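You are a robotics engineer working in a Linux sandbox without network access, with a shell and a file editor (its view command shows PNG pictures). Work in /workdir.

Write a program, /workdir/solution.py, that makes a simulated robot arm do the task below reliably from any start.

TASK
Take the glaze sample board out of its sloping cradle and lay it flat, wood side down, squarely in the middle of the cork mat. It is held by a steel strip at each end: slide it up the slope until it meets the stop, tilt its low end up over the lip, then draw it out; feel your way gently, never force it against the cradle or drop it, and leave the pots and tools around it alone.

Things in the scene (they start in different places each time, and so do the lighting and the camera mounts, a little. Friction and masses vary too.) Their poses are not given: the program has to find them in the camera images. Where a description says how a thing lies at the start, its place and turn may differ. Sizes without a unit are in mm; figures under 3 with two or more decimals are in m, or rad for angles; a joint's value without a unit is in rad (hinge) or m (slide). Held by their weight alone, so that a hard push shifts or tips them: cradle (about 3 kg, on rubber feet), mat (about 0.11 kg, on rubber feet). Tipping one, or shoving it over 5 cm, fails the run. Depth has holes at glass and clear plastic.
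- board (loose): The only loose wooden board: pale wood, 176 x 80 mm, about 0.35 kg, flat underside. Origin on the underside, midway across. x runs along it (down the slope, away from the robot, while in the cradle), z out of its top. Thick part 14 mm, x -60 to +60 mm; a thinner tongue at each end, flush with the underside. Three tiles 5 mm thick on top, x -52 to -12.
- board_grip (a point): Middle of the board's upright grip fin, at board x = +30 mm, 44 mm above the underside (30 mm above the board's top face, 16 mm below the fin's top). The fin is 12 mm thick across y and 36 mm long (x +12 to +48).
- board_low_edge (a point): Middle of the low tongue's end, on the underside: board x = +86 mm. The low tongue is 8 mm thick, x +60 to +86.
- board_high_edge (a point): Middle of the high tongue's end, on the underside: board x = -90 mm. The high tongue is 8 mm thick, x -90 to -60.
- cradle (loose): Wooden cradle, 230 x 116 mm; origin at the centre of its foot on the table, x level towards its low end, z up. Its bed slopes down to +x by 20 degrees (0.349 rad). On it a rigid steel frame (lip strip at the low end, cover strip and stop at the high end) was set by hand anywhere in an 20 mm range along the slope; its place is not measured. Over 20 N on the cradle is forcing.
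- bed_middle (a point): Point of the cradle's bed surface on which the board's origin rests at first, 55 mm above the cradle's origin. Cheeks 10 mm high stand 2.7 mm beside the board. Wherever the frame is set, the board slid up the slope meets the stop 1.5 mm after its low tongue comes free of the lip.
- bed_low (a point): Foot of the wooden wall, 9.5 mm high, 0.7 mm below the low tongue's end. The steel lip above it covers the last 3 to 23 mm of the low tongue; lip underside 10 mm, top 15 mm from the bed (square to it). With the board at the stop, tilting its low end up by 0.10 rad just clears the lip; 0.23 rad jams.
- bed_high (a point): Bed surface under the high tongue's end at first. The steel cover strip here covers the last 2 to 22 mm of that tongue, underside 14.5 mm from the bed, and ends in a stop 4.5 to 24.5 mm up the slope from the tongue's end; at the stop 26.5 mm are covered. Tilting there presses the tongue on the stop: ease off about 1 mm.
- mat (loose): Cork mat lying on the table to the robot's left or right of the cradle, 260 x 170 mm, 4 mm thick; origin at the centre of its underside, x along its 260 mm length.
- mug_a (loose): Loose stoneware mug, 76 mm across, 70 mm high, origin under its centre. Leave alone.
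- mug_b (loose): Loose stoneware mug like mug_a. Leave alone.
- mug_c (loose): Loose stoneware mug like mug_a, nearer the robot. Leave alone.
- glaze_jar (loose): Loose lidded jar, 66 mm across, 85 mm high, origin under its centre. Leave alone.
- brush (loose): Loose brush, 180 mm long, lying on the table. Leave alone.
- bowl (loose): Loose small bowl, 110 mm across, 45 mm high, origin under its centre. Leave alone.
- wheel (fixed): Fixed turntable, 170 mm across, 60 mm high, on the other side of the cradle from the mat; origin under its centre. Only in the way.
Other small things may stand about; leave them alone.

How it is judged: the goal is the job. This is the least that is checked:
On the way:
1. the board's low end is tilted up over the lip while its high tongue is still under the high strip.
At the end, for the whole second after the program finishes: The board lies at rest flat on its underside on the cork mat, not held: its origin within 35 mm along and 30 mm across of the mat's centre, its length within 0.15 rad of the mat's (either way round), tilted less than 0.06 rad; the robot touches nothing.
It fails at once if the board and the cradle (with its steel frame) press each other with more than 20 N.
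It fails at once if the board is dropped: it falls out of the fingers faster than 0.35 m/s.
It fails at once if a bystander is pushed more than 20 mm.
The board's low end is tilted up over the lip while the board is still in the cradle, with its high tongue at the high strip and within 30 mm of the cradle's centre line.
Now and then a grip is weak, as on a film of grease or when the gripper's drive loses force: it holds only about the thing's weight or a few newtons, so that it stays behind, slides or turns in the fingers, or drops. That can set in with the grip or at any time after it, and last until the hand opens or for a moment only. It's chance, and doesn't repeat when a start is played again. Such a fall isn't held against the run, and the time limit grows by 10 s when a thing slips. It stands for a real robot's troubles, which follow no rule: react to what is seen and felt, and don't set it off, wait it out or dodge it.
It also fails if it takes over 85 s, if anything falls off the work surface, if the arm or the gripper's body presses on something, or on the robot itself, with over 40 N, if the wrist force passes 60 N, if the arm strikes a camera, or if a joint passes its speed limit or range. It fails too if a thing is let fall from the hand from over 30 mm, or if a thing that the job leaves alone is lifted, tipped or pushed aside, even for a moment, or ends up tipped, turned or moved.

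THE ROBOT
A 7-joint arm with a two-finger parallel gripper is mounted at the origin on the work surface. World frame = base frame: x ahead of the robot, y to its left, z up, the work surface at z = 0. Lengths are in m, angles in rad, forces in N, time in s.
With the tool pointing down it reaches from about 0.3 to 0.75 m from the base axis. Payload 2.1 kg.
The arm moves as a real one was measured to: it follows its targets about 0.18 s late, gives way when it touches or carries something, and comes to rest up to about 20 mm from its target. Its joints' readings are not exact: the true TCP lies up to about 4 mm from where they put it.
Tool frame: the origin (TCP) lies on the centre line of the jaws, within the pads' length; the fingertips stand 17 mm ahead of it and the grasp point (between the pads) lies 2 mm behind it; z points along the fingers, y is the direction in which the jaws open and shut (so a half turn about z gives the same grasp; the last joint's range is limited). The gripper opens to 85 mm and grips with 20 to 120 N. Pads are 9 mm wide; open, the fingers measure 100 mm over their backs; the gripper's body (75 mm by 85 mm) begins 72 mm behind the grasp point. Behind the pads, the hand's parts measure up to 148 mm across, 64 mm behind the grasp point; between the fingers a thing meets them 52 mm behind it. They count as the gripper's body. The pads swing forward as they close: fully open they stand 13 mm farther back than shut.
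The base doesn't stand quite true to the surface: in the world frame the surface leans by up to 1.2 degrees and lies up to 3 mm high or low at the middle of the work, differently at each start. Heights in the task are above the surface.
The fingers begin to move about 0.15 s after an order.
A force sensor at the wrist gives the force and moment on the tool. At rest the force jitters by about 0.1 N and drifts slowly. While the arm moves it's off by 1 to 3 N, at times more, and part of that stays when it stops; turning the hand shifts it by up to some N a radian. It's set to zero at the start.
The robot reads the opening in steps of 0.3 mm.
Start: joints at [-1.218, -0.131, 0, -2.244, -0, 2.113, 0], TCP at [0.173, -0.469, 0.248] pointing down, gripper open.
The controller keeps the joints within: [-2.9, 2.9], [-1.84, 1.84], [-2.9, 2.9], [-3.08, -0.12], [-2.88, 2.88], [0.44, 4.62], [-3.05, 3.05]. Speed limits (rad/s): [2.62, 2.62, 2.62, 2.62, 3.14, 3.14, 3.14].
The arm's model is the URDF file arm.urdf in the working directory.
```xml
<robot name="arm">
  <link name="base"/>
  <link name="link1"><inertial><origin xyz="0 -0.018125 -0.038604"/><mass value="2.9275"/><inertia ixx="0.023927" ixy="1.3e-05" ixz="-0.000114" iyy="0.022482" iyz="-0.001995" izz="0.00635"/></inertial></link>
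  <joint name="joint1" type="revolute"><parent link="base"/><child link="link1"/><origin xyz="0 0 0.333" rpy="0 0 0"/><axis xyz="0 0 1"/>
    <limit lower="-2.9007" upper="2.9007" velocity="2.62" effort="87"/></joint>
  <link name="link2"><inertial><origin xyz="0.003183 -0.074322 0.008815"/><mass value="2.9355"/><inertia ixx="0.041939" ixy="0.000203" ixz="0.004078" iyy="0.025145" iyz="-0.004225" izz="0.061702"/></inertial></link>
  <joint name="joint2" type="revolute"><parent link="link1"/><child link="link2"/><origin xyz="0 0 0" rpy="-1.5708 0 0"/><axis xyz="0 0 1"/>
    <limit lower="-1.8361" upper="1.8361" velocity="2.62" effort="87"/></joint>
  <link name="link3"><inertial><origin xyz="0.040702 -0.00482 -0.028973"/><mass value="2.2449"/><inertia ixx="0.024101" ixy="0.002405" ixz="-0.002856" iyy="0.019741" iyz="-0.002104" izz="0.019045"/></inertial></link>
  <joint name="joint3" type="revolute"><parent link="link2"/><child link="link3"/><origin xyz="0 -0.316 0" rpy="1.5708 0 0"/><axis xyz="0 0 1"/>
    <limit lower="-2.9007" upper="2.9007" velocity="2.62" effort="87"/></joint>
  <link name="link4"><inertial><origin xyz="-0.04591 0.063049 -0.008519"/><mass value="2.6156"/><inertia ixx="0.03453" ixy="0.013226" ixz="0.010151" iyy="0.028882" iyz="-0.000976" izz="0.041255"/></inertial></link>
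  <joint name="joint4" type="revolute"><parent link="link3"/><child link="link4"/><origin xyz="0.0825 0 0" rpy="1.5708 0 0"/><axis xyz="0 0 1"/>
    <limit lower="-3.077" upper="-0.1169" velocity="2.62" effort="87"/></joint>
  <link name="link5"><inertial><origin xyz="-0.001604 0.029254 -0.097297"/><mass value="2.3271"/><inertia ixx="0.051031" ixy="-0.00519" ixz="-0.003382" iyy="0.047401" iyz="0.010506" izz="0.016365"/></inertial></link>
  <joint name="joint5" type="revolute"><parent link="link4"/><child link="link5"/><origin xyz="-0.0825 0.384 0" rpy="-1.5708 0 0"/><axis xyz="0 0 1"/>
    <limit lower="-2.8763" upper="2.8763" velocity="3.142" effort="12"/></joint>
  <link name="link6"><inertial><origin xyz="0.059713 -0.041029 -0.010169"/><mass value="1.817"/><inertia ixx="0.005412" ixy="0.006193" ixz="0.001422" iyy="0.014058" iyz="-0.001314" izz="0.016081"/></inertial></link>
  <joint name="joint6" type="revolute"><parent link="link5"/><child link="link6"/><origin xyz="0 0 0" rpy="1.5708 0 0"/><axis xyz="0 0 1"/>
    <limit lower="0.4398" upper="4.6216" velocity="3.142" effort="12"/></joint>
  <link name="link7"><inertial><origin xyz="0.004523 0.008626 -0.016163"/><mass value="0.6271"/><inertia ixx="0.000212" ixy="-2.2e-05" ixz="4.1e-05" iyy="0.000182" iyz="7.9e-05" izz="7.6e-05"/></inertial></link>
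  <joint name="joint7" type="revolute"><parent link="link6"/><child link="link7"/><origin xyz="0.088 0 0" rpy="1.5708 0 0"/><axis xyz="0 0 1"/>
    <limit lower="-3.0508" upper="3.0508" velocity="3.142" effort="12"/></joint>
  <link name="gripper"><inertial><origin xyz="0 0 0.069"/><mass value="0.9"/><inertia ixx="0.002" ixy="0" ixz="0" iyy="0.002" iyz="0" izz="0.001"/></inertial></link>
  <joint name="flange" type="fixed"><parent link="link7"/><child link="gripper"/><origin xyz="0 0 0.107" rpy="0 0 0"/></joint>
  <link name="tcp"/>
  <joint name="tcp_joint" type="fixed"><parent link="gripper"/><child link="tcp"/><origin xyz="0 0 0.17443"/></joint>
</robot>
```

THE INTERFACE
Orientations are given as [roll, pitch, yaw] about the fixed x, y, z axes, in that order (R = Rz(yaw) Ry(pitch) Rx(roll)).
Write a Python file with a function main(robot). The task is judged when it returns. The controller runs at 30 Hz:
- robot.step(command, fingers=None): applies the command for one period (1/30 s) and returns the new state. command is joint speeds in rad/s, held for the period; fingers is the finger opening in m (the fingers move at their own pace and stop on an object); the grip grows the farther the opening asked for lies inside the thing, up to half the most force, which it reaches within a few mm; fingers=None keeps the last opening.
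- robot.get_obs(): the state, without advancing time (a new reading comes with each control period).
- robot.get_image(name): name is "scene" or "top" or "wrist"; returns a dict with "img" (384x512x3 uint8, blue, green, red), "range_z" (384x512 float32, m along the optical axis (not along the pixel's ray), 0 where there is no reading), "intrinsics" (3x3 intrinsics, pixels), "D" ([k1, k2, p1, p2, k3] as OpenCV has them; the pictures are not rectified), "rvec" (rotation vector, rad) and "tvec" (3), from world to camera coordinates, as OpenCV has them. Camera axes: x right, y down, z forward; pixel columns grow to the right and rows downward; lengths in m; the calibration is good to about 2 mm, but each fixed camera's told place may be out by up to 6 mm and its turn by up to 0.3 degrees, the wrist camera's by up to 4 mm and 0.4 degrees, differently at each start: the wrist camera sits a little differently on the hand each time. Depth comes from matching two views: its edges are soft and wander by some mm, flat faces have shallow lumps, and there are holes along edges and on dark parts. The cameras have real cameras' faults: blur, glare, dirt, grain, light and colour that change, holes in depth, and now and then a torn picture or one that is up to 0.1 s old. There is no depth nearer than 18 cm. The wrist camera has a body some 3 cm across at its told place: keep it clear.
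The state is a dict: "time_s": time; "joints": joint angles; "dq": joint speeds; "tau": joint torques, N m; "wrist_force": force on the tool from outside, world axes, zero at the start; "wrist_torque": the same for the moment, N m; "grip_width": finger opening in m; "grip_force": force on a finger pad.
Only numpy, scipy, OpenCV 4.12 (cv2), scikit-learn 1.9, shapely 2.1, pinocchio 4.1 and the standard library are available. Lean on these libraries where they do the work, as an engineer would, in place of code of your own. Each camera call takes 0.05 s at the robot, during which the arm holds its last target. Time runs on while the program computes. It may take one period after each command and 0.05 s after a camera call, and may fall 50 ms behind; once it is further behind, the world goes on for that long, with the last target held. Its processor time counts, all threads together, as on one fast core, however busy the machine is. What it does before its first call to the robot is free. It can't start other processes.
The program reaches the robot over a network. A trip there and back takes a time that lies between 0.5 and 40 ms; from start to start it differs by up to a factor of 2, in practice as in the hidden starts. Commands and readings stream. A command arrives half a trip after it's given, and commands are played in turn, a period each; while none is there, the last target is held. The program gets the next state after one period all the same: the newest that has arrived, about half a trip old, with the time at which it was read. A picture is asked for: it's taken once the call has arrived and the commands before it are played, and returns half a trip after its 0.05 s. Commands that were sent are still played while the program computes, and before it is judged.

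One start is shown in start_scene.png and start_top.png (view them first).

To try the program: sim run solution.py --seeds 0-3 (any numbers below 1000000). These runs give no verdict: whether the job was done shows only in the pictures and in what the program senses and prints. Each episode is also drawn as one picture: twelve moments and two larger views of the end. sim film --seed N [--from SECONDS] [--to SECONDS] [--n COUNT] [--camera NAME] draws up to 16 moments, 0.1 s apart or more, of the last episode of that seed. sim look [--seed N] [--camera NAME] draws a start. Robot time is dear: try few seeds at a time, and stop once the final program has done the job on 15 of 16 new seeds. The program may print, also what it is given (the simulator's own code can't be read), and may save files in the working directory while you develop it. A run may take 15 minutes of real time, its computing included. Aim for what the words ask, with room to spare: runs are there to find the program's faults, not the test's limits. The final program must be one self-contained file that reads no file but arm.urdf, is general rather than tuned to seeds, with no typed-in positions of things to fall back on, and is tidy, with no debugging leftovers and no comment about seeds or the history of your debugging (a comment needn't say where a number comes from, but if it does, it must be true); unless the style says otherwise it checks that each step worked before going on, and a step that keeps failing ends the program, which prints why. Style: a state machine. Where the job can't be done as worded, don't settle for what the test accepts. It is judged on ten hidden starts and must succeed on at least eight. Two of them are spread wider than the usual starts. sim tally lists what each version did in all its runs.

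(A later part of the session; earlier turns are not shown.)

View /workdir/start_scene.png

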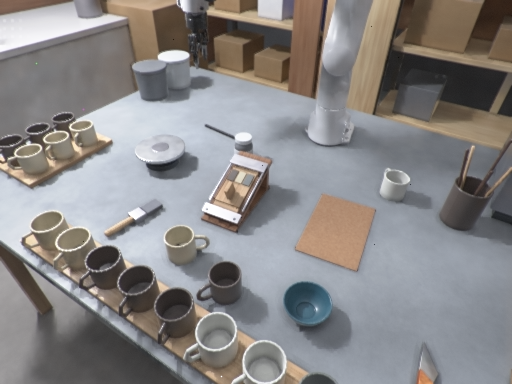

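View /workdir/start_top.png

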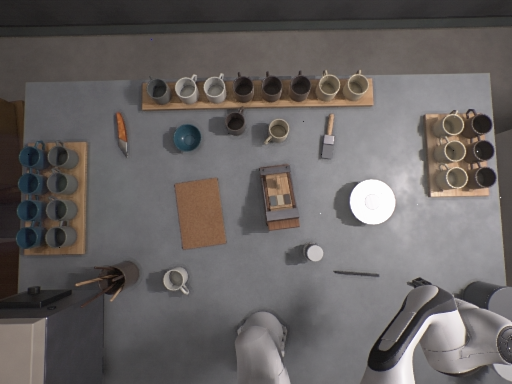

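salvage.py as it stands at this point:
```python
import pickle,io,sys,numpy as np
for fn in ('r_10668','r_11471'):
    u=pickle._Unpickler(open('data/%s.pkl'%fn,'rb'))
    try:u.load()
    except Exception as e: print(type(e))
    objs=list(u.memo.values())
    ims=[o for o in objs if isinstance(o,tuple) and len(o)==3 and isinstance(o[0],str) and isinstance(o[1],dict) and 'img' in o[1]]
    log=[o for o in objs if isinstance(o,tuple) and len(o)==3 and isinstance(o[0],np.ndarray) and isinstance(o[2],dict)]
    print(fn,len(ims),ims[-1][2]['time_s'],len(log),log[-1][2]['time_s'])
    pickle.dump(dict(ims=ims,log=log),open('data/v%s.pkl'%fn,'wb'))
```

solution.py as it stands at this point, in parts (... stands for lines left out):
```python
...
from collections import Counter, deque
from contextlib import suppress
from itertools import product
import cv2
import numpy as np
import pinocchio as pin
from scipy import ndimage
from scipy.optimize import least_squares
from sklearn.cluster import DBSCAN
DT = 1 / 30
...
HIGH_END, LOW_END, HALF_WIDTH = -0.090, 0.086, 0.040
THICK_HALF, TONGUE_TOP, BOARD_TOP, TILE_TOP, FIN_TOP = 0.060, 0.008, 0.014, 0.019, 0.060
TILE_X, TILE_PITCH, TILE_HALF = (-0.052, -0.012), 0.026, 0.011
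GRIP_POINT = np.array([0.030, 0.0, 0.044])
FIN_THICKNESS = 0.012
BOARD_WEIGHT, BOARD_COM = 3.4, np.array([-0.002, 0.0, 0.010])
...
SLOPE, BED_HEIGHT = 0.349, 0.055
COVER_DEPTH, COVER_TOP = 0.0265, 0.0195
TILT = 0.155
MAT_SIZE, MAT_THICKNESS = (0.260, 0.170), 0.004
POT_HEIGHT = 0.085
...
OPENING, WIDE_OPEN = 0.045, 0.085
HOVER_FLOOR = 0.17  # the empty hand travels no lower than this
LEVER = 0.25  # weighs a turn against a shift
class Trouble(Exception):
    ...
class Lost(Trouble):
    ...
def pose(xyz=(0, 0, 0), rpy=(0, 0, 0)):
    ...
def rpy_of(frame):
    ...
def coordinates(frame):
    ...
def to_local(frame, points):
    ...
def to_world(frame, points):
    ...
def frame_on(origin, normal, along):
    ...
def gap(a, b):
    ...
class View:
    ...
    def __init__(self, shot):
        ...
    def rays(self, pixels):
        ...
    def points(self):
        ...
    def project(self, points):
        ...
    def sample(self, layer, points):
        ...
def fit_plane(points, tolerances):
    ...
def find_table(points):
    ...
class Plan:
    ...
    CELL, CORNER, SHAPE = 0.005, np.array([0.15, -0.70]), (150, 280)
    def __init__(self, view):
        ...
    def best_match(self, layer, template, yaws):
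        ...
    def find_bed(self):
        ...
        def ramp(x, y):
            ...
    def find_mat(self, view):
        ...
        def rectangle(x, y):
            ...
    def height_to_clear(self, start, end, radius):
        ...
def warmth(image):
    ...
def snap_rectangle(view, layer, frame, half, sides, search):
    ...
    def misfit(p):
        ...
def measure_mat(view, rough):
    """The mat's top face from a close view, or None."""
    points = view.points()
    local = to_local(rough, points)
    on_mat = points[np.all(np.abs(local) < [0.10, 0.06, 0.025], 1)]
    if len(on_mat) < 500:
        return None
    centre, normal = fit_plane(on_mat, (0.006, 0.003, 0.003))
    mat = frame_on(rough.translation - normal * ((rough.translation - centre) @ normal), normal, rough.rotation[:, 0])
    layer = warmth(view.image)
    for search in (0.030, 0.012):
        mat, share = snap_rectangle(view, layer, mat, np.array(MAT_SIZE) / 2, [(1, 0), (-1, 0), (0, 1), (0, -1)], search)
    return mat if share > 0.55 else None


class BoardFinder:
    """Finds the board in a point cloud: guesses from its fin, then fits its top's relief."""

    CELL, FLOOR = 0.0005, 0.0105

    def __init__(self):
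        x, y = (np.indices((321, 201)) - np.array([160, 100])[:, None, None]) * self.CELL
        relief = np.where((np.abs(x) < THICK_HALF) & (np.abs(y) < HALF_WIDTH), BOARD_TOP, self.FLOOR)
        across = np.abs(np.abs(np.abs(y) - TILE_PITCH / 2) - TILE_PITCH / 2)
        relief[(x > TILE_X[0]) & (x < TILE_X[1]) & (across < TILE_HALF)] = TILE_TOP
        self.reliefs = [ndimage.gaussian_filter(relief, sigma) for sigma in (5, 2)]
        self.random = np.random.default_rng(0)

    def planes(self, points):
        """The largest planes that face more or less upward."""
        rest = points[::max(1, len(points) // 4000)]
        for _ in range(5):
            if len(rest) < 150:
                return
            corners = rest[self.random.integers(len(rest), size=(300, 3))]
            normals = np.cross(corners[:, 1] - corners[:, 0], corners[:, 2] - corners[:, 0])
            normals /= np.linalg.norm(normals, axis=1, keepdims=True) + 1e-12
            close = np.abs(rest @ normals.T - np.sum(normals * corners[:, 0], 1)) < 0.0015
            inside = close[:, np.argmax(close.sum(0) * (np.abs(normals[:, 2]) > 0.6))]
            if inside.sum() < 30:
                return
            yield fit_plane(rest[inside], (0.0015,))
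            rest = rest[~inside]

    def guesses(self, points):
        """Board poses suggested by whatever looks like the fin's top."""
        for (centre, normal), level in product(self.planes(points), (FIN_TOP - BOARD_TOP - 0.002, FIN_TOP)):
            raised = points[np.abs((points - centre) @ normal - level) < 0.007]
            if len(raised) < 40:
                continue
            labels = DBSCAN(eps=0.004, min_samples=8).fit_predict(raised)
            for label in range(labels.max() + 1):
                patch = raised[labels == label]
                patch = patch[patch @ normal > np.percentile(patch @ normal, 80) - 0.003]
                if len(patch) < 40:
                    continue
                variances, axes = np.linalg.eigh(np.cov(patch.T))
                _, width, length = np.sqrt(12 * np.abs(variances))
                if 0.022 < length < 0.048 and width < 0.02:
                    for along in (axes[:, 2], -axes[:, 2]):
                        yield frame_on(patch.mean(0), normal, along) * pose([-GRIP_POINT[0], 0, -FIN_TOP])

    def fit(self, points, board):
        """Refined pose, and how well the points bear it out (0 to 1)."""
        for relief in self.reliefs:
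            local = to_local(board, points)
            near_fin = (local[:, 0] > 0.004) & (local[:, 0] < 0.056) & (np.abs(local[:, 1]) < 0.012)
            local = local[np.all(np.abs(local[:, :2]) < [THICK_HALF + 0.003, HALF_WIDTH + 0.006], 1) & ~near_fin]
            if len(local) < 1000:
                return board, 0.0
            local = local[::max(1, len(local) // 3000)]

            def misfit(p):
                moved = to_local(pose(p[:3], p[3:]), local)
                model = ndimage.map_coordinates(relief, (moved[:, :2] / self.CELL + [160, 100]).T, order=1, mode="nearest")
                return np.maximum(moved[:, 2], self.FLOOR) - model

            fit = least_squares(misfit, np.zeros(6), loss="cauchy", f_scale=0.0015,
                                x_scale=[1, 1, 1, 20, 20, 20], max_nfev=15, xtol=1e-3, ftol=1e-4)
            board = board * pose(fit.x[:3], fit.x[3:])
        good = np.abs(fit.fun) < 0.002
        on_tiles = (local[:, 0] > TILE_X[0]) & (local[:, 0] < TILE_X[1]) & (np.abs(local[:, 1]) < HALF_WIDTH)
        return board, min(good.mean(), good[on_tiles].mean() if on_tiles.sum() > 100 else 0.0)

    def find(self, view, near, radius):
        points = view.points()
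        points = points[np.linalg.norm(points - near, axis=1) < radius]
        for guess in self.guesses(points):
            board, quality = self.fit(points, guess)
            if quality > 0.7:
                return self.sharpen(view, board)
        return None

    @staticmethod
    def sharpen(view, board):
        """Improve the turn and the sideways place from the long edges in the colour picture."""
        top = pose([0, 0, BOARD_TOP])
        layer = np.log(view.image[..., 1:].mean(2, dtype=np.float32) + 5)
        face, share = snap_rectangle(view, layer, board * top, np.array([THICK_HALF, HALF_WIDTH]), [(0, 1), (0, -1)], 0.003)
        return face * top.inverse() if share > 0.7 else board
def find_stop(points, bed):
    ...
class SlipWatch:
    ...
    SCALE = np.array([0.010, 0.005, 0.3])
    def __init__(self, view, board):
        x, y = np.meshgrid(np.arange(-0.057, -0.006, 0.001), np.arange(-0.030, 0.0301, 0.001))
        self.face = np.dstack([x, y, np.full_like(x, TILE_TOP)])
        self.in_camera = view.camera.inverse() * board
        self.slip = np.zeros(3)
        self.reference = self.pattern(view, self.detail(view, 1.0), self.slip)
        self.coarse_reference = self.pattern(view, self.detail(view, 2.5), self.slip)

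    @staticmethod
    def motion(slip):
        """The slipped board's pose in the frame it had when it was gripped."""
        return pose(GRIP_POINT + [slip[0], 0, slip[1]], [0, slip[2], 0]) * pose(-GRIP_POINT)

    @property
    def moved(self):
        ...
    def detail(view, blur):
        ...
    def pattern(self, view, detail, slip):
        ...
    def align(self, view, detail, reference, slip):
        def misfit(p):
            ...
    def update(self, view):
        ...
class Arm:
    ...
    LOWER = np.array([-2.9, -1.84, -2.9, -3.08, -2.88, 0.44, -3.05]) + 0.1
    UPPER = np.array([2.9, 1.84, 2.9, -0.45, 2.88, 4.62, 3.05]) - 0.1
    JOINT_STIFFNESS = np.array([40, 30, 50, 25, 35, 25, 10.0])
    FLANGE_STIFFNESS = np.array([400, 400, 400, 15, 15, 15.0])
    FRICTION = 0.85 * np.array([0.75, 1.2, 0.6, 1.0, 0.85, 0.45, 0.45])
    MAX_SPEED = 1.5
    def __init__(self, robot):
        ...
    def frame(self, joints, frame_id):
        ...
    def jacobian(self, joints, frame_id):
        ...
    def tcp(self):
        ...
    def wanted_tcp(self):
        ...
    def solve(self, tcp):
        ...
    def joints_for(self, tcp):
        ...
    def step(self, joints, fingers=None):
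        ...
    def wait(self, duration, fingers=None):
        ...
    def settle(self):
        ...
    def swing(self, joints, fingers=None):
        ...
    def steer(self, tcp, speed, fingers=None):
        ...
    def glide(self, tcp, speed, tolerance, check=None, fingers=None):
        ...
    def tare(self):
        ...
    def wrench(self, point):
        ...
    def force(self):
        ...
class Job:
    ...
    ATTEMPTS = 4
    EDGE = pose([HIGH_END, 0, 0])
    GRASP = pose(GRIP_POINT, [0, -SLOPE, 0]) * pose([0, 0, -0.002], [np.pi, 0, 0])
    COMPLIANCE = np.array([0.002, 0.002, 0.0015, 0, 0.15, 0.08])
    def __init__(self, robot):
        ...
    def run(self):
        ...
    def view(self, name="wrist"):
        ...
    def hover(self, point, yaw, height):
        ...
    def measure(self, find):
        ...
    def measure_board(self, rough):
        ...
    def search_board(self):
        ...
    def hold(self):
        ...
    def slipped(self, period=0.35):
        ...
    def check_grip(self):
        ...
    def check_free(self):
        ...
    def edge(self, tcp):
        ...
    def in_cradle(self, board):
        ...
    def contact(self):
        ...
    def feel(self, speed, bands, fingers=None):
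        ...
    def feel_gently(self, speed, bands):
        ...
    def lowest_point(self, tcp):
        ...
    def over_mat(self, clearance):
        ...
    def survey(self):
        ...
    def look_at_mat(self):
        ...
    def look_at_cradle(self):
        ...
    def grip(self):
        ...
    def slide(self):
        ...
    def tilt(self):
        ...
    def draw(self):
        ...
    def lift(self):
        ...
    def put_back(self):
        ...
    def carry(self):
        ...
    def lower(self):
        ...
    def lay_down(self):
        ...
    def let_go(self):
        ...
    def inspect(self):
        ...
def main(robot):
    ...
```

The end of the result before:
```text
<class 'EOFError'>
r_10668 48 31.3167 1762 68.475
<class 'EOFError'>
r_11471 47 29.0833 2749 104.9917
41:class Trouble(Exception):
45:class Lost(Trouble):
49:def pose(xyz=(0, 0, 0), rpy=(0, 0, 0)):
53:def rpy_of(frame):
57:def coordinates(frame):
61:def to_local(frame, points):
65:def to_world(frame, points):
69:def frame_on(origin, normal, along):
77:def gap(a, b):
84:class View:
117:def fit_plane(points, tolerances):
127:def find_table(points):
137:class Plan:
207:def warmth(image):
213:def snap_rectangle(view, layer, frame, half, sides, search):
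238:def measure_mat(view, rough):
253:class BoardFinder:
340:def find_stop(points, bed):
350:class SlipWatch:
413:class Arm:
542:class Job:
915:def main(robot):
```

```bash
cd /workdir; cat > t6.py <<'E'
from solution import *
import pickle,time,sys
np.set_printoptions(precision=4,suppress=True,linewidth=200)
D=pickle.load(open('data/vr_10668.pkl','rb'));ims=[(View(im),o) for n,im,o in D['ims'] if n=='wrist']
print([round(o['time_s'],1) for v,o in ims])
for c,f,o in D['log']:
    if 38.5<o['time_s']<40.1 or 19.9<o['time_s']<20.7: print(round(o['time_s'],2),f,round(o['grip_width'],4),round(o['grip_force'],1),end=' | ')
F=BoardFinder();T=[]
for v,o in ims:
    if o['time_s']<24.5:continue
    p=v.points();p=p[np.linalg.norm(p-[.62,-.05,.06],axis=1)<.16];print('\n',o['time_s'],len(p))
    for g in F.guesses(p):
        b,q=F.fit(p,g);print(coordinates(g),coordinates(b),q)
    P=np.zeros((384,512));r,c=np.nonzero(v.depth>0);P[r,c]=v.points()@[.234,0,.972]
    x=cv2.applyColorMap(np.clip((P-.18)/.09*255,0,255).astype(np.uint8),cv2.COLORMAP_TURBO);x[v.depth==0]=0
    T.append(cv2.vconcat([v.image[40:280,170:350],x[40:280,170:350]]))
cv2.imwrite('z.png',cv2.resize(cv2.hconcat([T[0],T[1],T[4]]),None,fx=3,fy=3,interpolation=0))
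E
OMP_NUM_THREADS=1 python3 t6.py
```

View /workdir/z.png

```text
[2.3, 2.3, 4.2, 4.2, 4.2, 4.2, 8.6, 8.7, 9.1, 9.5, 9.8, 10.2, 10.6, 10.9, 11.3, 11.7, 12.0, 12.4, 12.8, 13.2, 13.5, 13.9, 14.3, 14.6, 15.0, 15.4, 15.7, 16.1, 16.5, 16.9, 17.2, 17.6, 18.0, 18.3, 18.7, 19.1, 19.4, 19.8, 20.2, 20.5, 20.5, 25.8, 25.8, 25.8, 25.8, 27.9, 31.3]
19.91 None 0.01 58.4 | 19.94 None 0.01 58.4 | 19.98 None 0.01 58.4 | 20.01 None 0.01 58.4 | 20.04 None 0.01 58.4 | 20.07 None 0.01 58.4 | 20.11 None 0.01 58.4 | 20.14 None 0.01 58.4 | 20.18 None 0.01 58.4 | 20.27 None 0.01 58.4 | 20.31 None 0.01 58.5 | 20.34 None 0.01 58.5 | 20.38 None 0.01 58.5 | 20.41 None 0.01 58.5 | 20.44 None 0.01 58.5 | 20.48 None 0.01 58.5 | 20.51 None 0.0098 58.5 | 20.54 None 0.0098 58.5 | 38.52 0.023655172413793103 0.045 0.0 | 38.55 0.02306896551724138 0.0415 0.0 | 38.58 0.022482758620689654 0.0366 0.0 | 38.62 0.02189655172413793 0.0317 0.0 | 38.65 0.021310344827586206 0.0266 0.0 | 38.68 0.020724137931034482 0.0238 0.0 | 38.72 0.020137931034482758 0.023 0.0 | 38.75 0.019551724137931034 0.0225 0.0 | 38.78 0.018965517241379307 0.022 0.0 | 38.82 0.018379310344827586 0.0214 0.0 | 38.85 0.01779310344827586 0.0209 0.0 | 38.88 0.017206896551724138 0.0203 0.0 | 38.92 0.01662068965517241 0.0195 0.0 | 38.95 0.01603448275862069 0.019 0.0 | 38.98 0.015448275862068964 0.0184 0.0 | 39.02 0.01486206896551724 0.0179 0.0 | 39.05 0.014275862068965516 0.0173 0.0 | 39.08 0.013689655172413792 0.0168 0.0 | 39.12 0.013103448275862068 0.016 0.0 | 39.15 0.012517241379310344 0.0154 0.0 | 39.18 0.011931034482758618 0.0149 0.0 | 39.22 0.011344827586206894 0.0144 0.3 | 39.25 0.01075862068965517 0.0138 0.5 | 39.28 0.010172413793103446 0.0133 0.4 | 39.32 0.009586206896551722 0.0125 0.5 | 39.35 0.009 0.0119 1.0 | 39.38 0.0 0.0117 12.1 | 39.42 0.0 0.0114 23.3 | 39.45 0.0 0.0108 34.3 | 39.48 0.0 0.0106 45.3 | 39.52 0.0 0.0103 56.2 | 39.55 0.0 0.01 58.5 | 39.58 0.0 0.01 58.8 | 39.62 0.0 0.01 58.8 | 39.65 0.0 0.0114 20.0 | 39.68 0.0 0.0117 12.3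 | 39.72 0.0 0.0117 11.0 | 39.75 0.0 0.0117 10.8 | 39.78 0.0 0.0117 10.6 | 39.82 0.0 0.0117 10.6 | 39.85 0.0 0.0117 10.6 | 39.88 0.0 0.0117 10.6 | 39.92 0.0 0.0117 10.6 | 39.95 0.0 0.0117 10.6 | 39.98 0.0 0.0117 10.6 | 40.02 0.0 0.0117 10.6 | 40.05 0.010653 0.0117 10.6 | 40.08 0.010653 0.0117 10.6 | 
 25.8167 27306
[ 0.6728 -0.1059 -0.0085  0.0015  0.0314  3.0629] [ 0.7515  0.0456  0.1108 -0.6104  0.3411 -1.962 ] 0.0
[ 0.613  -0.1012 -0.0104 -0.0015 -0.0314 -0.0787] [ 0.5498 -0.1858  0.3136  1.4521  1.4756 -0.2582] 0.0
[ 0.6911 -0.1092 -0.0088 -0.0314 -0.0004  1.4291] [ 0.6775 -0.1596 -0.0097 -0.0404  0.0551  1.451 ] 0.3144712430426716
[ 0.6996 -0.0498 -0.0088  0.0314  0.0004 -1.7125] [ 0.7389 -0.0767  0.0043 -0.1021  0.6375 -0.0917] 0.4281609195402299
[ 0.6913  0.0031 -0.0098  0.0306 -0.0069 -1.4773] [ 0.6804  0.0362 -0.0121  0.0492 -0.1151 -1.8008] 0.5639280505590666
[ 0.6969 -0.0567 -0.0094 -0.0306  0.0069  1.6643] [ 0.626  -0.0501  0.031   0.0859 -0.254   0.2626] 0.9942487419122933
[ 0.6333 -0.1054  0.0056  0.0027  0.0313  3.1007] [ 0.6337  0.1374  0.2134 -0.1885  0.3098 -2.2321] 0.0
[ 0.5734 -0.1029  0.0038 -0.0027 -0.0313 -0.0409] [ 0.5335  0.1167  0.1971  1.7593 -1.5324  2.8587] 0.0
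[ 0.6322  0.0029  0.005   0.0119  0.029  -2.8795] [ 0.6189 -0.0048  0.1653 -1.216   0.1265  0.1449] 0.0
[ 0.5742 -0.0127  0.0033 -0.0119 -0.029   0.2621] [ 0.5633  0.0154  0.5048 -1.0027 -0.9437 -1.7899] 0.0
[ 0.6726 -0.0509  0.0443 -0.0088 -0.2743 -3.0734] [ 0.6654 -0.0531  0.0477  0.0052 -0.214  -3.1127] 0.02386634844868735
[ 0.615  -0.0548  0.0605  0.0088  0.2743  0.0682] [ 0.6201 -0.0537  0.0574 -0.0071  0.2086  0.02  ] 0.9677947598253275
[ 0.674  -0.0484  0.0455 -0.0236 -0.1929 -2.9996] [ 0.6644 -0.0566  0.048   0.0206 -0.2135  3.0866] 0.029411764705882353
[ 0.6157 -0.0567  0.057   0.0236  0.1929  0.142 ] [ 0.6201 -0.0537  0.0574 -0.0071  0.2087  0.02  ] 0.9677947598253275
[ 0.6728 -0.0517  0.0443  0.0043 -0.2718 -3.0746] [ 0.6654 -0.0531  0.0477  0.0052 -0.214  -3.1126] 0.021479713603818614
[ 0.6152 -0.0555  0.0604 -0.0043  0.2718  0.067 ] [ 0.6201 -0.0537  0.0574 -0.0071  0.2087  0.0201] 0.9677771709448388
[ 0.6786 -0.0514  0.0464 -0.0035 -0.1651 -3.0889] [ 0.6669 -0.0533  0.0474  0.0065 -0.2121 -3.1183] 0.01282051282051282
[ 0.6195 -0.0545  0.0563  0.0035  0.1651  0.0527] [ 0.6201 -0.0537  0.0574 -0.0071  0.2086  0.0201] 0.9682713347921226

 25.8167 27323
[ 0.7022 -0.0484 -0.0092  0.0327  0.0003 -1.7701] [ 0.789  -0.0637 -0.0232 -0.7855 -0.1044 -1.6953] 0.0
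[ 0.6903 -0.1072 -0.0092 -0.0327 -0.0003  1.3715] [ 0.6674 -0.1627 -0.0035 -0.1158  0.2724  1.5213] 0.3246697912228377
[ 0.6992 -0.0565 -0.0092 -0.0304  0.012   1.7583] [ 0.794  -0.012  -0.0305 -0.0137  0.4259  0.2991] 0.851123595505618
[ 0.688   0.0025 -0.0099  0.0304 -0.012  -1.3833] [ 0.6733  0.0412 -0.0124  0.0354 -0.1157 -1.6238] 0.5370535714285715
[ 0.632  -0.1073  0.0061  0.0031  0.0325  3.0461] [ 0.6441  0.1369  0.206  -0.1896  0.3163 -2.4765] 0.0
[ 0.5723 -0.1016  0.0041 -0.0031 -0.0325 -0.0954] [ 0.5409 -0.1045  0.9612  1.5061 -0.2369  2.9894] 0.0
[ 0.631  -0.0021  0.0056  0.0096  0.0312 -3.0333] [ 0.5898  0.0646  0.4069 -0.5981 -0.6227 -3.0441] 0.0
[ 0.5714 -0.0086  0.0037 -0.0096 -0.0312  0.1083] [ 0.0125 -0.0381  0.3361 -1.1777  0.7282  1.8566] 0.0
[ 0.6717 -0.0515  0.0446  0.0022 -0.277  -3.0791] [ 0.6654 -0.0504  0.0476 -0.0081 -0.2174 -3.0348] 0.009876543209876543
[ 0.6141 -0.0551  0.061  -0.0022  0.277   0.0625] [ 0.6199 -0.0538  0.0575 -0.0072  0.208   0.0192] 0.9722222222222222
[ 0.6755 -0.0506  0.0457 -0.0039 -0.1932 -3.0519] [ 0.6666 -0.0503  0.0474 -0.0086 -0.2154 -3.0315] 0.007518796992481203
[ 0.6169 -0.0559  0.0572  0.0039  0.1932  0.0897] [ 0.6199 -0.0538  0.0575 -0.0072  0.208   0.0192] 0.9721919302071974
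[ 0.6723 -0.0521  0.0447  0.0102 -0.2676 -3.0837] [ 0.6656 -0.0504  0.0476 -0.0091 -0.2173 -3.0307] 0.004987531172069825
[ 0.6146 -0.0554  0.0606 -0.0102  0.2676  0.0579] [ 0.6199 -0.0538  0.0575 -0.0072  0.208   0.0191] 0.9721919302071974
[ 0.6753 -0.0503  0.0458 -0.0145 -0.2054 -3.0705] [ 0.6665 -0.0503  0.0474 -0.0085 -0.2153 -3.0317] 0.005050505050505051
[ 0.6167 -0.0544  0.058   0.0145  0.2054  0.071 ] [ 0.6199 -0.0538  0.0575 -0.0072  0.208   0.0191] 0.9721615720524017

 25.8167 27156
[ 0.6716 -0.0999 -0.0081  0.0079  0.0312 -3.0316] [ 0.513  -0.1194  0.0225 -1.24    0.2025  3.0996] 0.9933206106870229
[ 0.612  -0.1065 -0.01   -0.0079 -0.0312  0.11  ] [ 0.7561 -0.9542  0.5645 -0.5861  1.2147 -1.924 ] 0.0
[ 0.7052 -0.0488 -0.0089  0.0318  0.0049 -1.8623] [ 0.757  -0.0604  0.001  -0.2685  1.2885 -0.1638] 0.2
[ 0.6879 -0.1063 -0.0091 -0.0318 -0.0049  1.2793] [ 0.6645 -0.1614 -0.0042 -0.106   0.2715  1.5671] 0.34872881355932206
[ 0.6894  0.0015 -0.0095  0.0309 -0.009  -1.4262] [ 0.6761  0.0397 -0.0123  0.0506 -0.1116 -1.7409] 0.5582272512965583
[ 0.698  -0.0578 -0.0089 -0.0309  0.009   1.7154] [ 0.6995 -0.0842 -0.0815  1.5617 -0.3303  0.2091] 1.0
[ 0.6324 -0.1072  0.0058  0.0011  0.0321  3.0372] [ 0.6418  0.1382  0.208  -0.2174  0.3345 -2.5431] 0.0
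[ 0.5727 -0.1009  0.0039 -0.0011 -0.0321 -0.1044] [ 0.5408 -0.1028  0.9653  1.1652 -0.1914  2.9482] 0.0
[ 0.6304 -0.0007  0.0053  0.0089  0.0309 -2.9985] [ 0.6166 -0.0033  0.036  -0.7979  0.2595  0.0674] 0.255125284738041
[ 0.571  -0.0093  0.0035 -0.0089 -0.0309  0.1431] [ 0.5739 -0.0493  0.1622 -0.9237  1.3504 -2.5296] 0.0
[ 0.6729 -0.0502  0.0448 -0.0135 -0.2565 -3.0678] [ 0.6652 -0.0565  0.0478  0.024  -0.2127  3.0813] 0.10344827586206896
[ 0.6151 -0.0545  0.06    0.0135  0.2565  0.0738] [ 0.62   -0.0537  0.0575 -0.0098  0.2086  0.0162] 0.9678998911860718
[ 0.6783 -0.052   0.0464  0.0208 -0.1676 -3.0768] [ 0.6674 -0.0564  0.0474  0.0219 -0.2106  3.0856] 0.046875
[ 0.6193 -0.0559  0.0564 -0.0208  0.1676  0.0648] [ 0.62   -0.0537  0.0575 -0.0098  0.2086  0.0162] 0.9678649237472767
[ 0.6748 -0.0524  0.0453  0.0227 -0.2264 -3.0784] [ 0.6671 -0.0534  0.0473  0.0082 -0.2126 -3.1194] 0.02763819095477387
[ 0.6164 -0.0561  0.0588 -0.0227  0.2264  0.0632] [ 0.62   -0.0537  0.0575 -0.0098  0.2086  0.0161] 0.9679173463839043
[ 0.6725 -0.0526  0.0445  0.0247 -0.2734 -3.0733] [ 0.6656 -0.0562  0.0477  0.0212 -0.2121  3.0907] 0.05037783375314862
[ 0.6149 -0.0565  0.0607 -0.0247  0.2734  0.0682] [ 0.62   -0.0537  0.0575 -0.0097  0.2086  0.0162] 0.9679695982627579

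 25.8167 27392
[ 0.6697 -0.0965 -0.0086  0.0138  0.0301 -2.9126] [ 0.2381 -0.068   0.2524 -1.2182  0.2871  1.878 ] 0.0
[ 0.6113 -0.1101 -0.0104 -0.0138 -0.0301  0.229 ] [ 0.6585 -0.3964  0.5815  0.1952  0.591  -2.6943] 0.0
[ 0.6343 -0.1058  0.0057  0.0047  0.0327  3.0857] [ 0.636   0.1402  0.208  -0.204   0.3275 -2.4552] 0.0
[ 0.5745 -0.1025  0.0037 -0.0047 -0.0327 -0.0559] [ 0.5545 -0.0688  0.2356  1.1884  0.6582 -0.2428] 0.0
[ 0.6295  0.0013  0.0053  0.0137  0.0301 -2.9144] [ 0.5463  0.0345  0.2987 -0.2455  1.1789 -2.6495] 0.0
[ 0.5711 -0.0122  0.0035 -0.0137 -0.0301  0.2272] [ 0.3602  0.0152  0.4716  3.05   -1.4209 -2.9388] 0.0
[ 0.6733 -0.0502  0.0448 -0.0099 -0.2564 -3.0394] [ 0.6657 -0.0518  0.0476  0.0017 -0.2145 -3.0824] 0.025821596244131457
[ 0.6156 -0.0561  0.06    0.0099  0.2564  0.1021] [ 0.6199 -0.0538  0.0576 -0.0086  0.2084  0.0176] 0.9743869209809264
[ 0.6753 -0.0505  0.0454 -0.0007 -0.2186 -3.0408] [ 0.6663 -0.0518  0.0475  0.0021 -0.2138 -3.0829] 0.023809523809523808
[ 0.6171 -0.0564  0.0585  0.0007  0.2186  0.1008] [ 0.6199 -0.0538  0.0576 -0.0086  0.2084  0.0175] 0.9743869209809264
[ 0.6753 -0.0505  0.0454  0.0004 -0.2212 -3.0368] [ 0.6662 -0.0518  0.0475  0.002  -0.2139 -3.0827] 0.02142857142857143
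[ 0.617  -0.0567  0.0585 -0.0004  0.2212  0.1048] [ 0.6199 -0.0538  0.0576 -0.0086  0.2084  0.0176] 0.9743869209809264

 27.8833 17645
[ 0.7007 -0.0591 -0.0098 -0.0236  0.0117  1.7867] [ 0.7795 -0.032  -0.1081  1.1706 -0.8181  2.2096] 0.0
[ 0.6878 -0.0005 -0.0105  0.0236 -0.0117 -1.3549] [ 0.6745  0.0393 -0.0128  0.0176 -0.1181 -1.6048] 0.5180798004987531
[ 0.6949 -0.1083 -0.0095 -0.0257  0.0057  1.5451] [ 0.6815 -0.1574 -0.0105 -0.0263  0.0203  1.4829] 0.36976047904191617
[ 0.6964 -0.0483 -0.0099  0.0257 -0.0057 -1.5965] [ 0.7497 -0.0271 -0.0006 -0.5592  1.208  -0.0665] 0.6517783291976841
[ 0.6315 -0.0105  0.0043  0.0036  0.0261  3.0324] [ 0.5178  0.4712 -0.0562 -2.5632 -1.2471  1.6952] 0.0
[ 0.5719 -0.004   0.0027 -0.0036 -0.0261 -0.1092] [ 1.0302 -0.3567  0.1299  1.7937  0.4182  1.4622] 0.0
[ 0.633  -0.111   0.0053  0.0009  0.0264  2.929 ] [ 0.6463  0.1237  0.2385  0.0537  0.5948 -1.8466] 0.0
[ 0.5744 -0.0983  0.0038 -0.0009 -0.0264 -0.2126] [ 0.5539 -0.0915  0.9753 -0.1886 -0.5067  2.784 ] 0.0
[ 0.6746 -0.0537  0.0437  0.0105 -0.2621 -3.1002] [ 0.6644 -0.0536  0.0474  0.0046 -0.2187 -3.1085] 0.017341040462427744
[ 0.6167 -0.0561  0.0593 -0.0105  0.2621  0.0414] [ 0.6208 -0.0547  0.0569 -0.0046  0.2095  0.0266] 0.9340148698884758
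[ 0.7    -0.0593 -0.0096 -0.0208  0.0107  1.7809] [ 0.7197 -0.0184 -0.0335  1.4991  0.4998  1.8382] 0.0
[ 0.6875 -0.0006 -0.0102  0.0208 -0.0107 -1.3607] [ 0.6766  0.0397 -0.0128  0.0212 -0.114  -1.6501] 0.524375
[ 0.6931 -0.108  -0.0094 -0.0229  0.0048  1.5125] [ 0.6806 -0.157  -0.0105 -0.0302  0.0216  1.515 ] 0.36153846153846153
[ 0.6966 -0.0481 -0.0097  0.0229 -0.0048 -1.6291] [ 0.7278 -0.3769 -0.011   3.0749 -0.2991  0.1412] 1.0
[ 0.6235 -0.0071  0.0065  0.0053  0.0228  3.1051] [ 0.4774 -0.0563  0.2839 -0.6613 -0.8277 -1.2631] 0.0
[ 0.5636 -0.0049  0.0052 -0.0053 -0.0228 -0.0365] [ 0.4692  0.0158  0.0624 -1.104   0.4051  0.0779] 0.0
[ 0.6271 -0.1091  0.0069  0.0028  0.0232  2.9944] [ 0.6518  0.1249  0.2187  0.0468  0.3314 -2.0119] 0.0
[ 0.5677 -0.1003  0.0055 -0.0028 -0.0232 -0.1472] [ 0.5514 -0.1052  0.9748  0.4062 -0.2278  2.922 ] 0.0
[ 0.6739 -0.0539  0.0436  0.015  -0.2711 -3.095 ] [ 0.6646 -0.0536  0.0474  0.0046 -0.2184 -3.1093] 0.02586206896551724
[ 0.6162 -0.0566  0.0597 -0.015   0.2711  0.0466] [ 0.6208 -0.0547  0.0569 -0.0046  0.2095  0.0266] 0.9348230912476723

 31.3167 26098
[ 0.6669 -0.1112 -0.0096 -0.0134  0.0273  2.6658] [ 0.6847 -0.129  -0.0123 -0.066  -0.0542  2.8774] 0.39265877807292926
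[ 0.6136 -0.0838 -0.0112  0.0134 -0.0273 -0.4758] [ 0.9876  0.474   0.9133 -0.5849  0.5103  0.0526] 0.0
[ 0.6267 -0.1105  0.0047 -0.0111  0.0283  2.75  ] [ 0.6065 -0.1032  0.0299 -1.0834 -0.0584 -2.6813] 0.4489003880983182
[ 0.5713 -0.0876  0.003   0.0111 -0.0283 -0.3916] [ 0.5195 -0.0432  0.0822 -0.1092  0.2042  0.0912] 0.4859402460456942
[ 0.777  -0.1084  0.0072 -0.0095  0.0289  2.8064] [ 0.777  -0.1084  0.0072 -0.0095  0.0289  2.8064] 0.0
[ 0.7204 -0.0887  0.0055  0.0095 -0.0289 -0.3352] [-0.674   1.4496  0.4253  2.5837  1.5071 -0.5701] 0.0
[ 0.6743 -0.0508  0.043   0.0073 -0.2604 -3.13  ] [ 0.6684 -0.025   0.0424 -0.3198 -0.2098 -2.0074] 0.6500562008242787
[ 0.6163 -0.0514  0.0585 -0.0073  0.2604  0.0116] [ 0.617  -0.05    0.0569  0.0012  0.2069  0.0388] 0.9392295170916983
[ 0.6738 -0.0509  0.0428  0.0112 -0.2688 -3.1251] [ 0.672  -0.0339  0.0413 -0.2941 -0.2541 -2.1817] 0.5212765957446809
[ 0.616  -0.0518  0.0588 -0.0112  0.2688  0.0165] [ 0.617  -0.05    0.0569  0.0012  0.2069  0.0388] 0.9392624728850325
[ 0.6425 -0.117   0.0011  0.0701  0.0709  2.7077] [ 0.5466 -0.1134  0.0409 -1.1544 -0.075  -2.889 ] 0.37261146496815284
[ 0.5882 -0.0918 -0.0031 -0.0701 -0.0709 -0.4339] [ 0.5682 -0.0381  0.2775 -0.582   0.7853 -1.473 ] 0.0
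[ 0.6595 -0.0125  0.0083  0.0997 -0.0006 -2.7797] [ 0.6243  0.0219  0.2436  1.5907 -0.7207 -2.788 ] 0.0
[ 0.6034 -0.0337  0.0084 -0.0997  0.0006  0.3619] [ 0.5658  0.0116  0.9707  1.1115 -0.3929 -2.8831] 0.0
```

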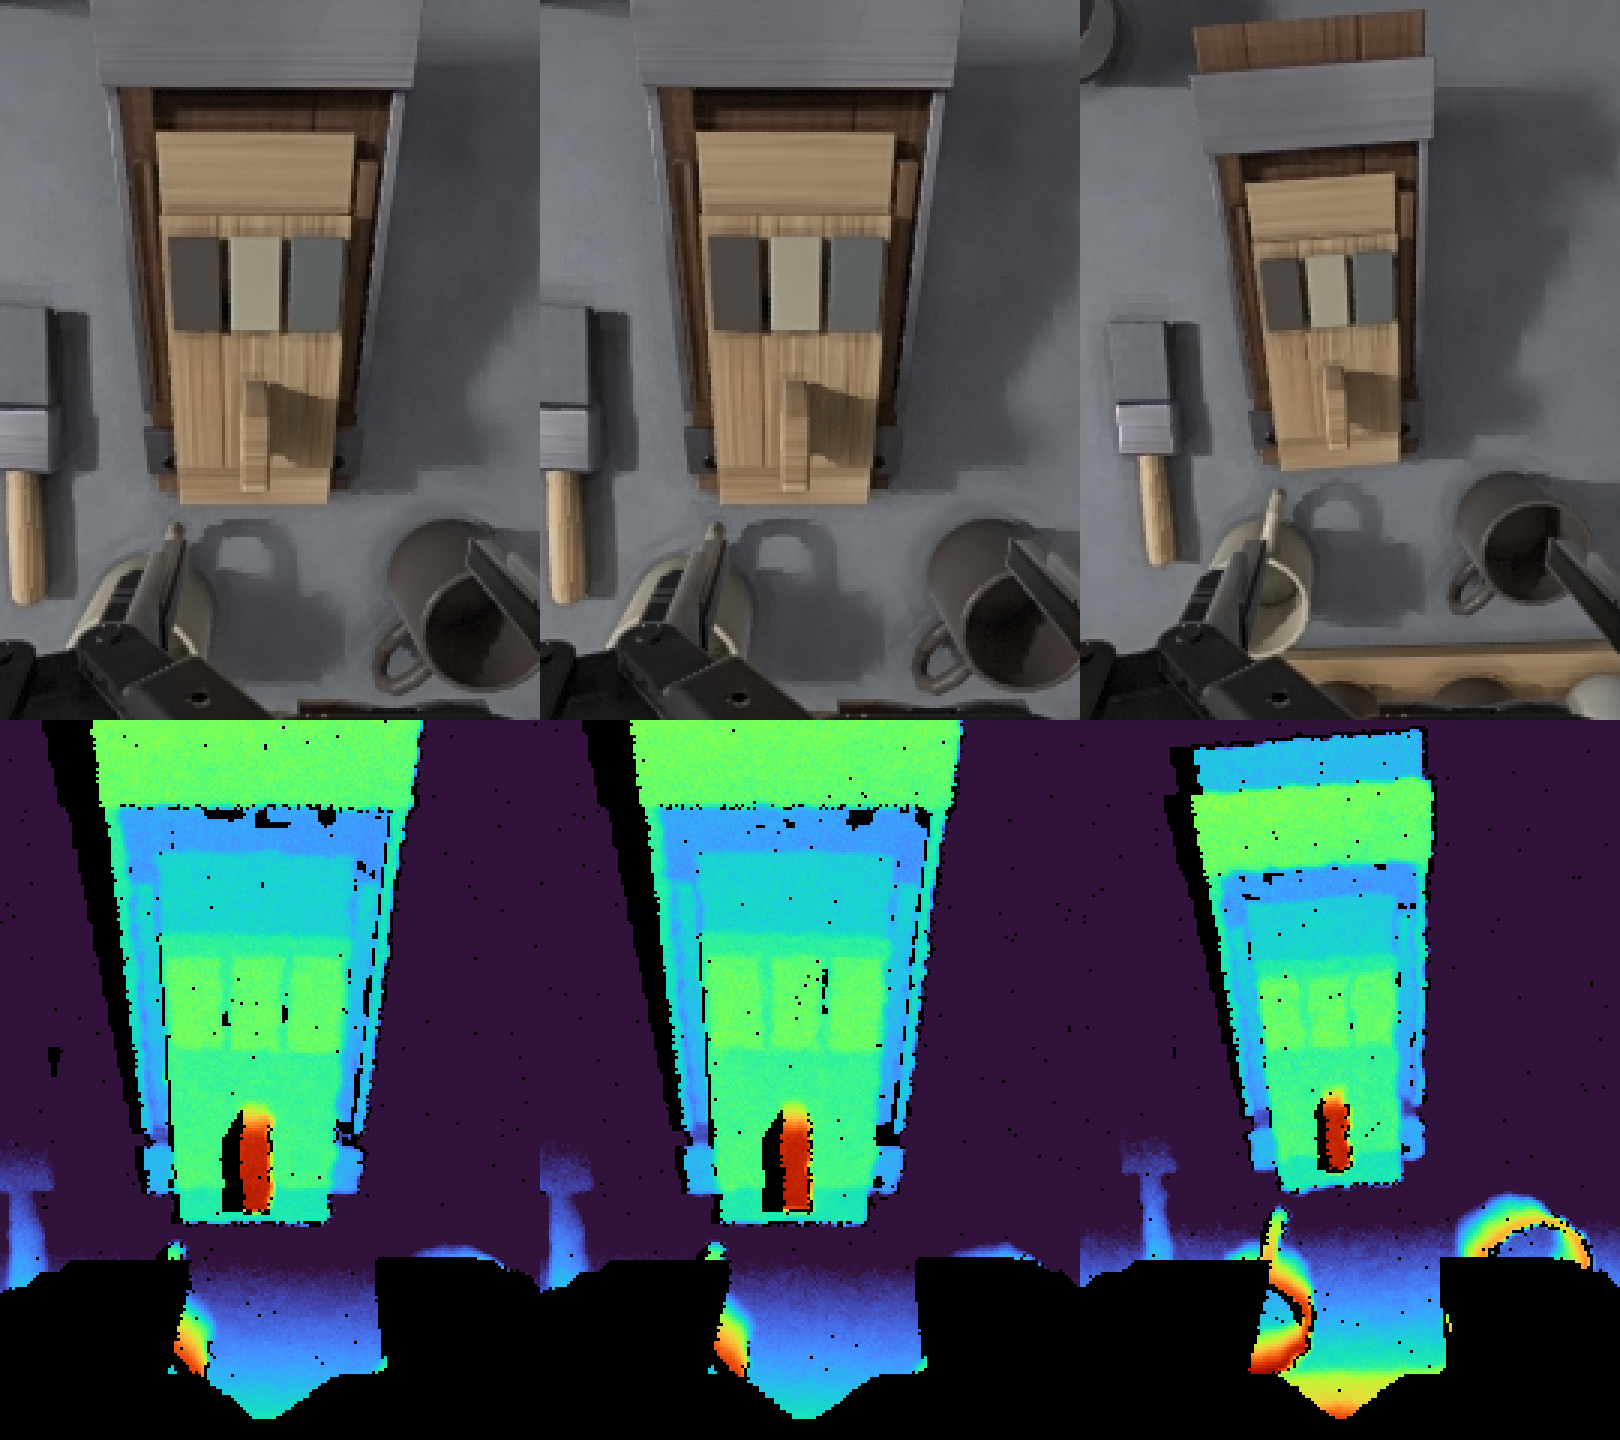

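```bash
cd /workdir; python3 - <<'E'
s=open('solution.py').read()
a=s.index('    def fit(self, points, board)');b=s.index('    @staticmethod\n    def sharpen')
s=s[:a]+'''    def height_error(self, local, relief):
        model = ndimage.map_coordinates(relief, (local[:, :2] / self.CELL + [160, 100]).T, order=1, mode="nearest")
        return np.maximum(local[:, 2], self.FLOOR) - model

    @staticmethod
    def over_top(points, board, margin):
        """The points over the board's thick part but away from its fin, in its frame."""
        local = to_local(board, points)
        near_fin = (local[:, 0] > 0.004) & (local[:, 0] < 0.056) & (np.abs(local[:, 1]) < 0.012)
        return local[np.all(np.abs(local[:, :2]) < [THICK_HALF + margin / 2, HALF_WIDTH + margin], 1) & ~near_fin]

    def support(self, points, board, tolerance):
        """Share of the points that agree with the board's top, in the worse of its two halves."""
        local = self.over_top(points, board, -0.003)
        good = (np.abs(self.height_error(local, self.reliefs[-1])) < tolerance) & (local[:, 2] > BOARD_TOP - tolerance)
        return min(good[half].sum() / max(half.sum(), 300) for half in (local[:, 0] < -0.01, local[:, 0] >= -0.01))

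    def fit(self, points, board):
        limits = np.array([0.015, 0.015, 0.015, 0.2, 0.2, 0.3])
        for relief in self.reliefs:
            local = self.over_top(points, board, 0.006)
            local = local[::max(1, len(local) // 3000)]
            if len(local) < 600:
                break
            fit = least_squares(lambda p: self.height_error(to_local(pose(p[:3], p[3:]), local), relief), np.zeros(6),
                                loss="cauchy", f_scale=0.0015, bounds=(-limits, limits), x_scale=limits,
                                max_nfev=15, xtol=1e-3, ftol=1e-4, gtol=None)
            board = board * pose(fit.x[:3], fit.x[3:])
        return board

    def find(self, view, near, radius):
        """The board's pose, if it lies fin up within radius of a point; else None."""
        points = view.points()
        points = points[np.linalg.norm(points - near, axis=1) < radius]
        for guess in self.guesses(points):
            if self.support(points, guess, 0.009) > 0.6:
                board = self.fit(points, guess)
                if self.support(points, board, 0.0022) > 0.75:
                    return self.sharpen(view, board)
        return None

'''+s[b:]
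open('solution.py','w').write(s)
E
cat > t6.py <<'E'
from solution import *
import pickle,time,sys
np.set_printoptions(precision=4,suppress=True,linewidth=200)
F=BoardFinder();T=[]
for fn,idx,ref in (('vr_10668',[2,3,41,42,43,44,45,46],6),('vr_11471',[2,3],6),('r_21414',[1,2,21],5)):
  D=pickle.load(open('data/%s.pkl'%fn,'rb'));ims=[(View(im),o) for n,im,o in D['ims'] if n=='wrist']
  for i in idx:
    v,o=ims[i];t=time.process_time();near=to_world(v.camera,np.array([0,-.06,.27]));b=F.find(v,near,.2);print(fn,i,b and coordinates(b),b and F.support(v.points(),b,.0022),round(time.process_time()-t,2))
  if fn=='vr_11471':
    print([round(o['time_s'],1) for v,o in ims])
    for i in (6,12,18,30,38,45):
      v=ims[i][0];T.append(cv2.vconcat([v.image[80:230,200:360],cv2.cvtColor(np.clip(warmth(v.image)[80:230,200:360]*600+60,0,255).astype(np.uint8),cv2.COLOR_GRAY2BGR)]))
cv2.imwrite('z.png',cv2.resize(cv2.hconcat(T),None,fx=2,fy=2))
E
OMP_NUM_THREADS=1 python3 t6.py
```

View /workdir/z.png

```text
vr_10668 2 [ 0.5935 -0.0547  0.0561 -0.0067  0.318   0.0266] 0.9791340636411059 0.18
vr_10668 3 [ 0.5935 -0.0545  0.0561 -0.0058  0.3175  0.0281] 0.9780907668231612 0.17
vr_10668 41 [ 0.6201 -0.0535  0.0574 -0.0048  0.2087  0.0315] 0.9777055271713888 0.17
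vr_10668 42 [ 0.6199 -0.0535  0.0575 -0.0045  0.2081  0.0322] 0.9826535396155649 0.16
vr_10668 43 [ 0.6199 -0.0535  0.0575 -0.0066  0.2087  0.0316] 0.9831697054698457 0.19
vr_10668 44 [ 0.6199 -0.0535  0.0576 -0.0057  0.2085  0.0312] 0.9873713751169317 0.17
vr_10668 45 [ 0.6208 -0.0546  0.0569 -0.0031  0.2095  0.0337] 0.9535256410256411 0.15
vr_10668 46 [ 0.6171 -0.0516  0.0569  0.0011  0.2072  0.0385] 0.9137006338371526 0.31
vr_11471 2 [ 0.5727 -0.0336  0.0568  0.0129  0.3389 -0.2116] 0.9731154454401687 0.18
vr_11471 3 [ 0.5727 -0.0337  0.0568  0.0148  0.3404 -0.2103] 0.9766081871345029 0.18
[2.3, 2.3, 4.1, 4.1, 4.1, 4.1, 8.7, 8.8, 9.2, 9.5, 9.9, 10.2, 10.6, 11.0, 11.3, 11.7, 12.1, 12.4, 12.8, 13.2, 13.6, 13.6, 16.9, 16.9, 16.9, 22.0, 22.1, 22.5, 22.9, 23.2, 23.6, 23.9, 24.3, 24.7, 25.1, 25.4, 25.8, 26.1, 26.5, 26.9, 27.2, 27.6, 28.0, 28.4, 28.7, 29.1]
r_21414 1 [ 0.6001 -0.0436  0.0552 -0.0078  0.3576  0.2136] 0.9758803666184274 0.17
r_21414 2 [ 0.6001 -0.0436  0.0553 -0.0074  0.3576  0.2143] 0.9792771084337349 0.16
r_21414 21 [ 0.5601  0.2094  0.0041 -0.0068  0.0048  0.0046] 0.9776247848537005 0.11
```

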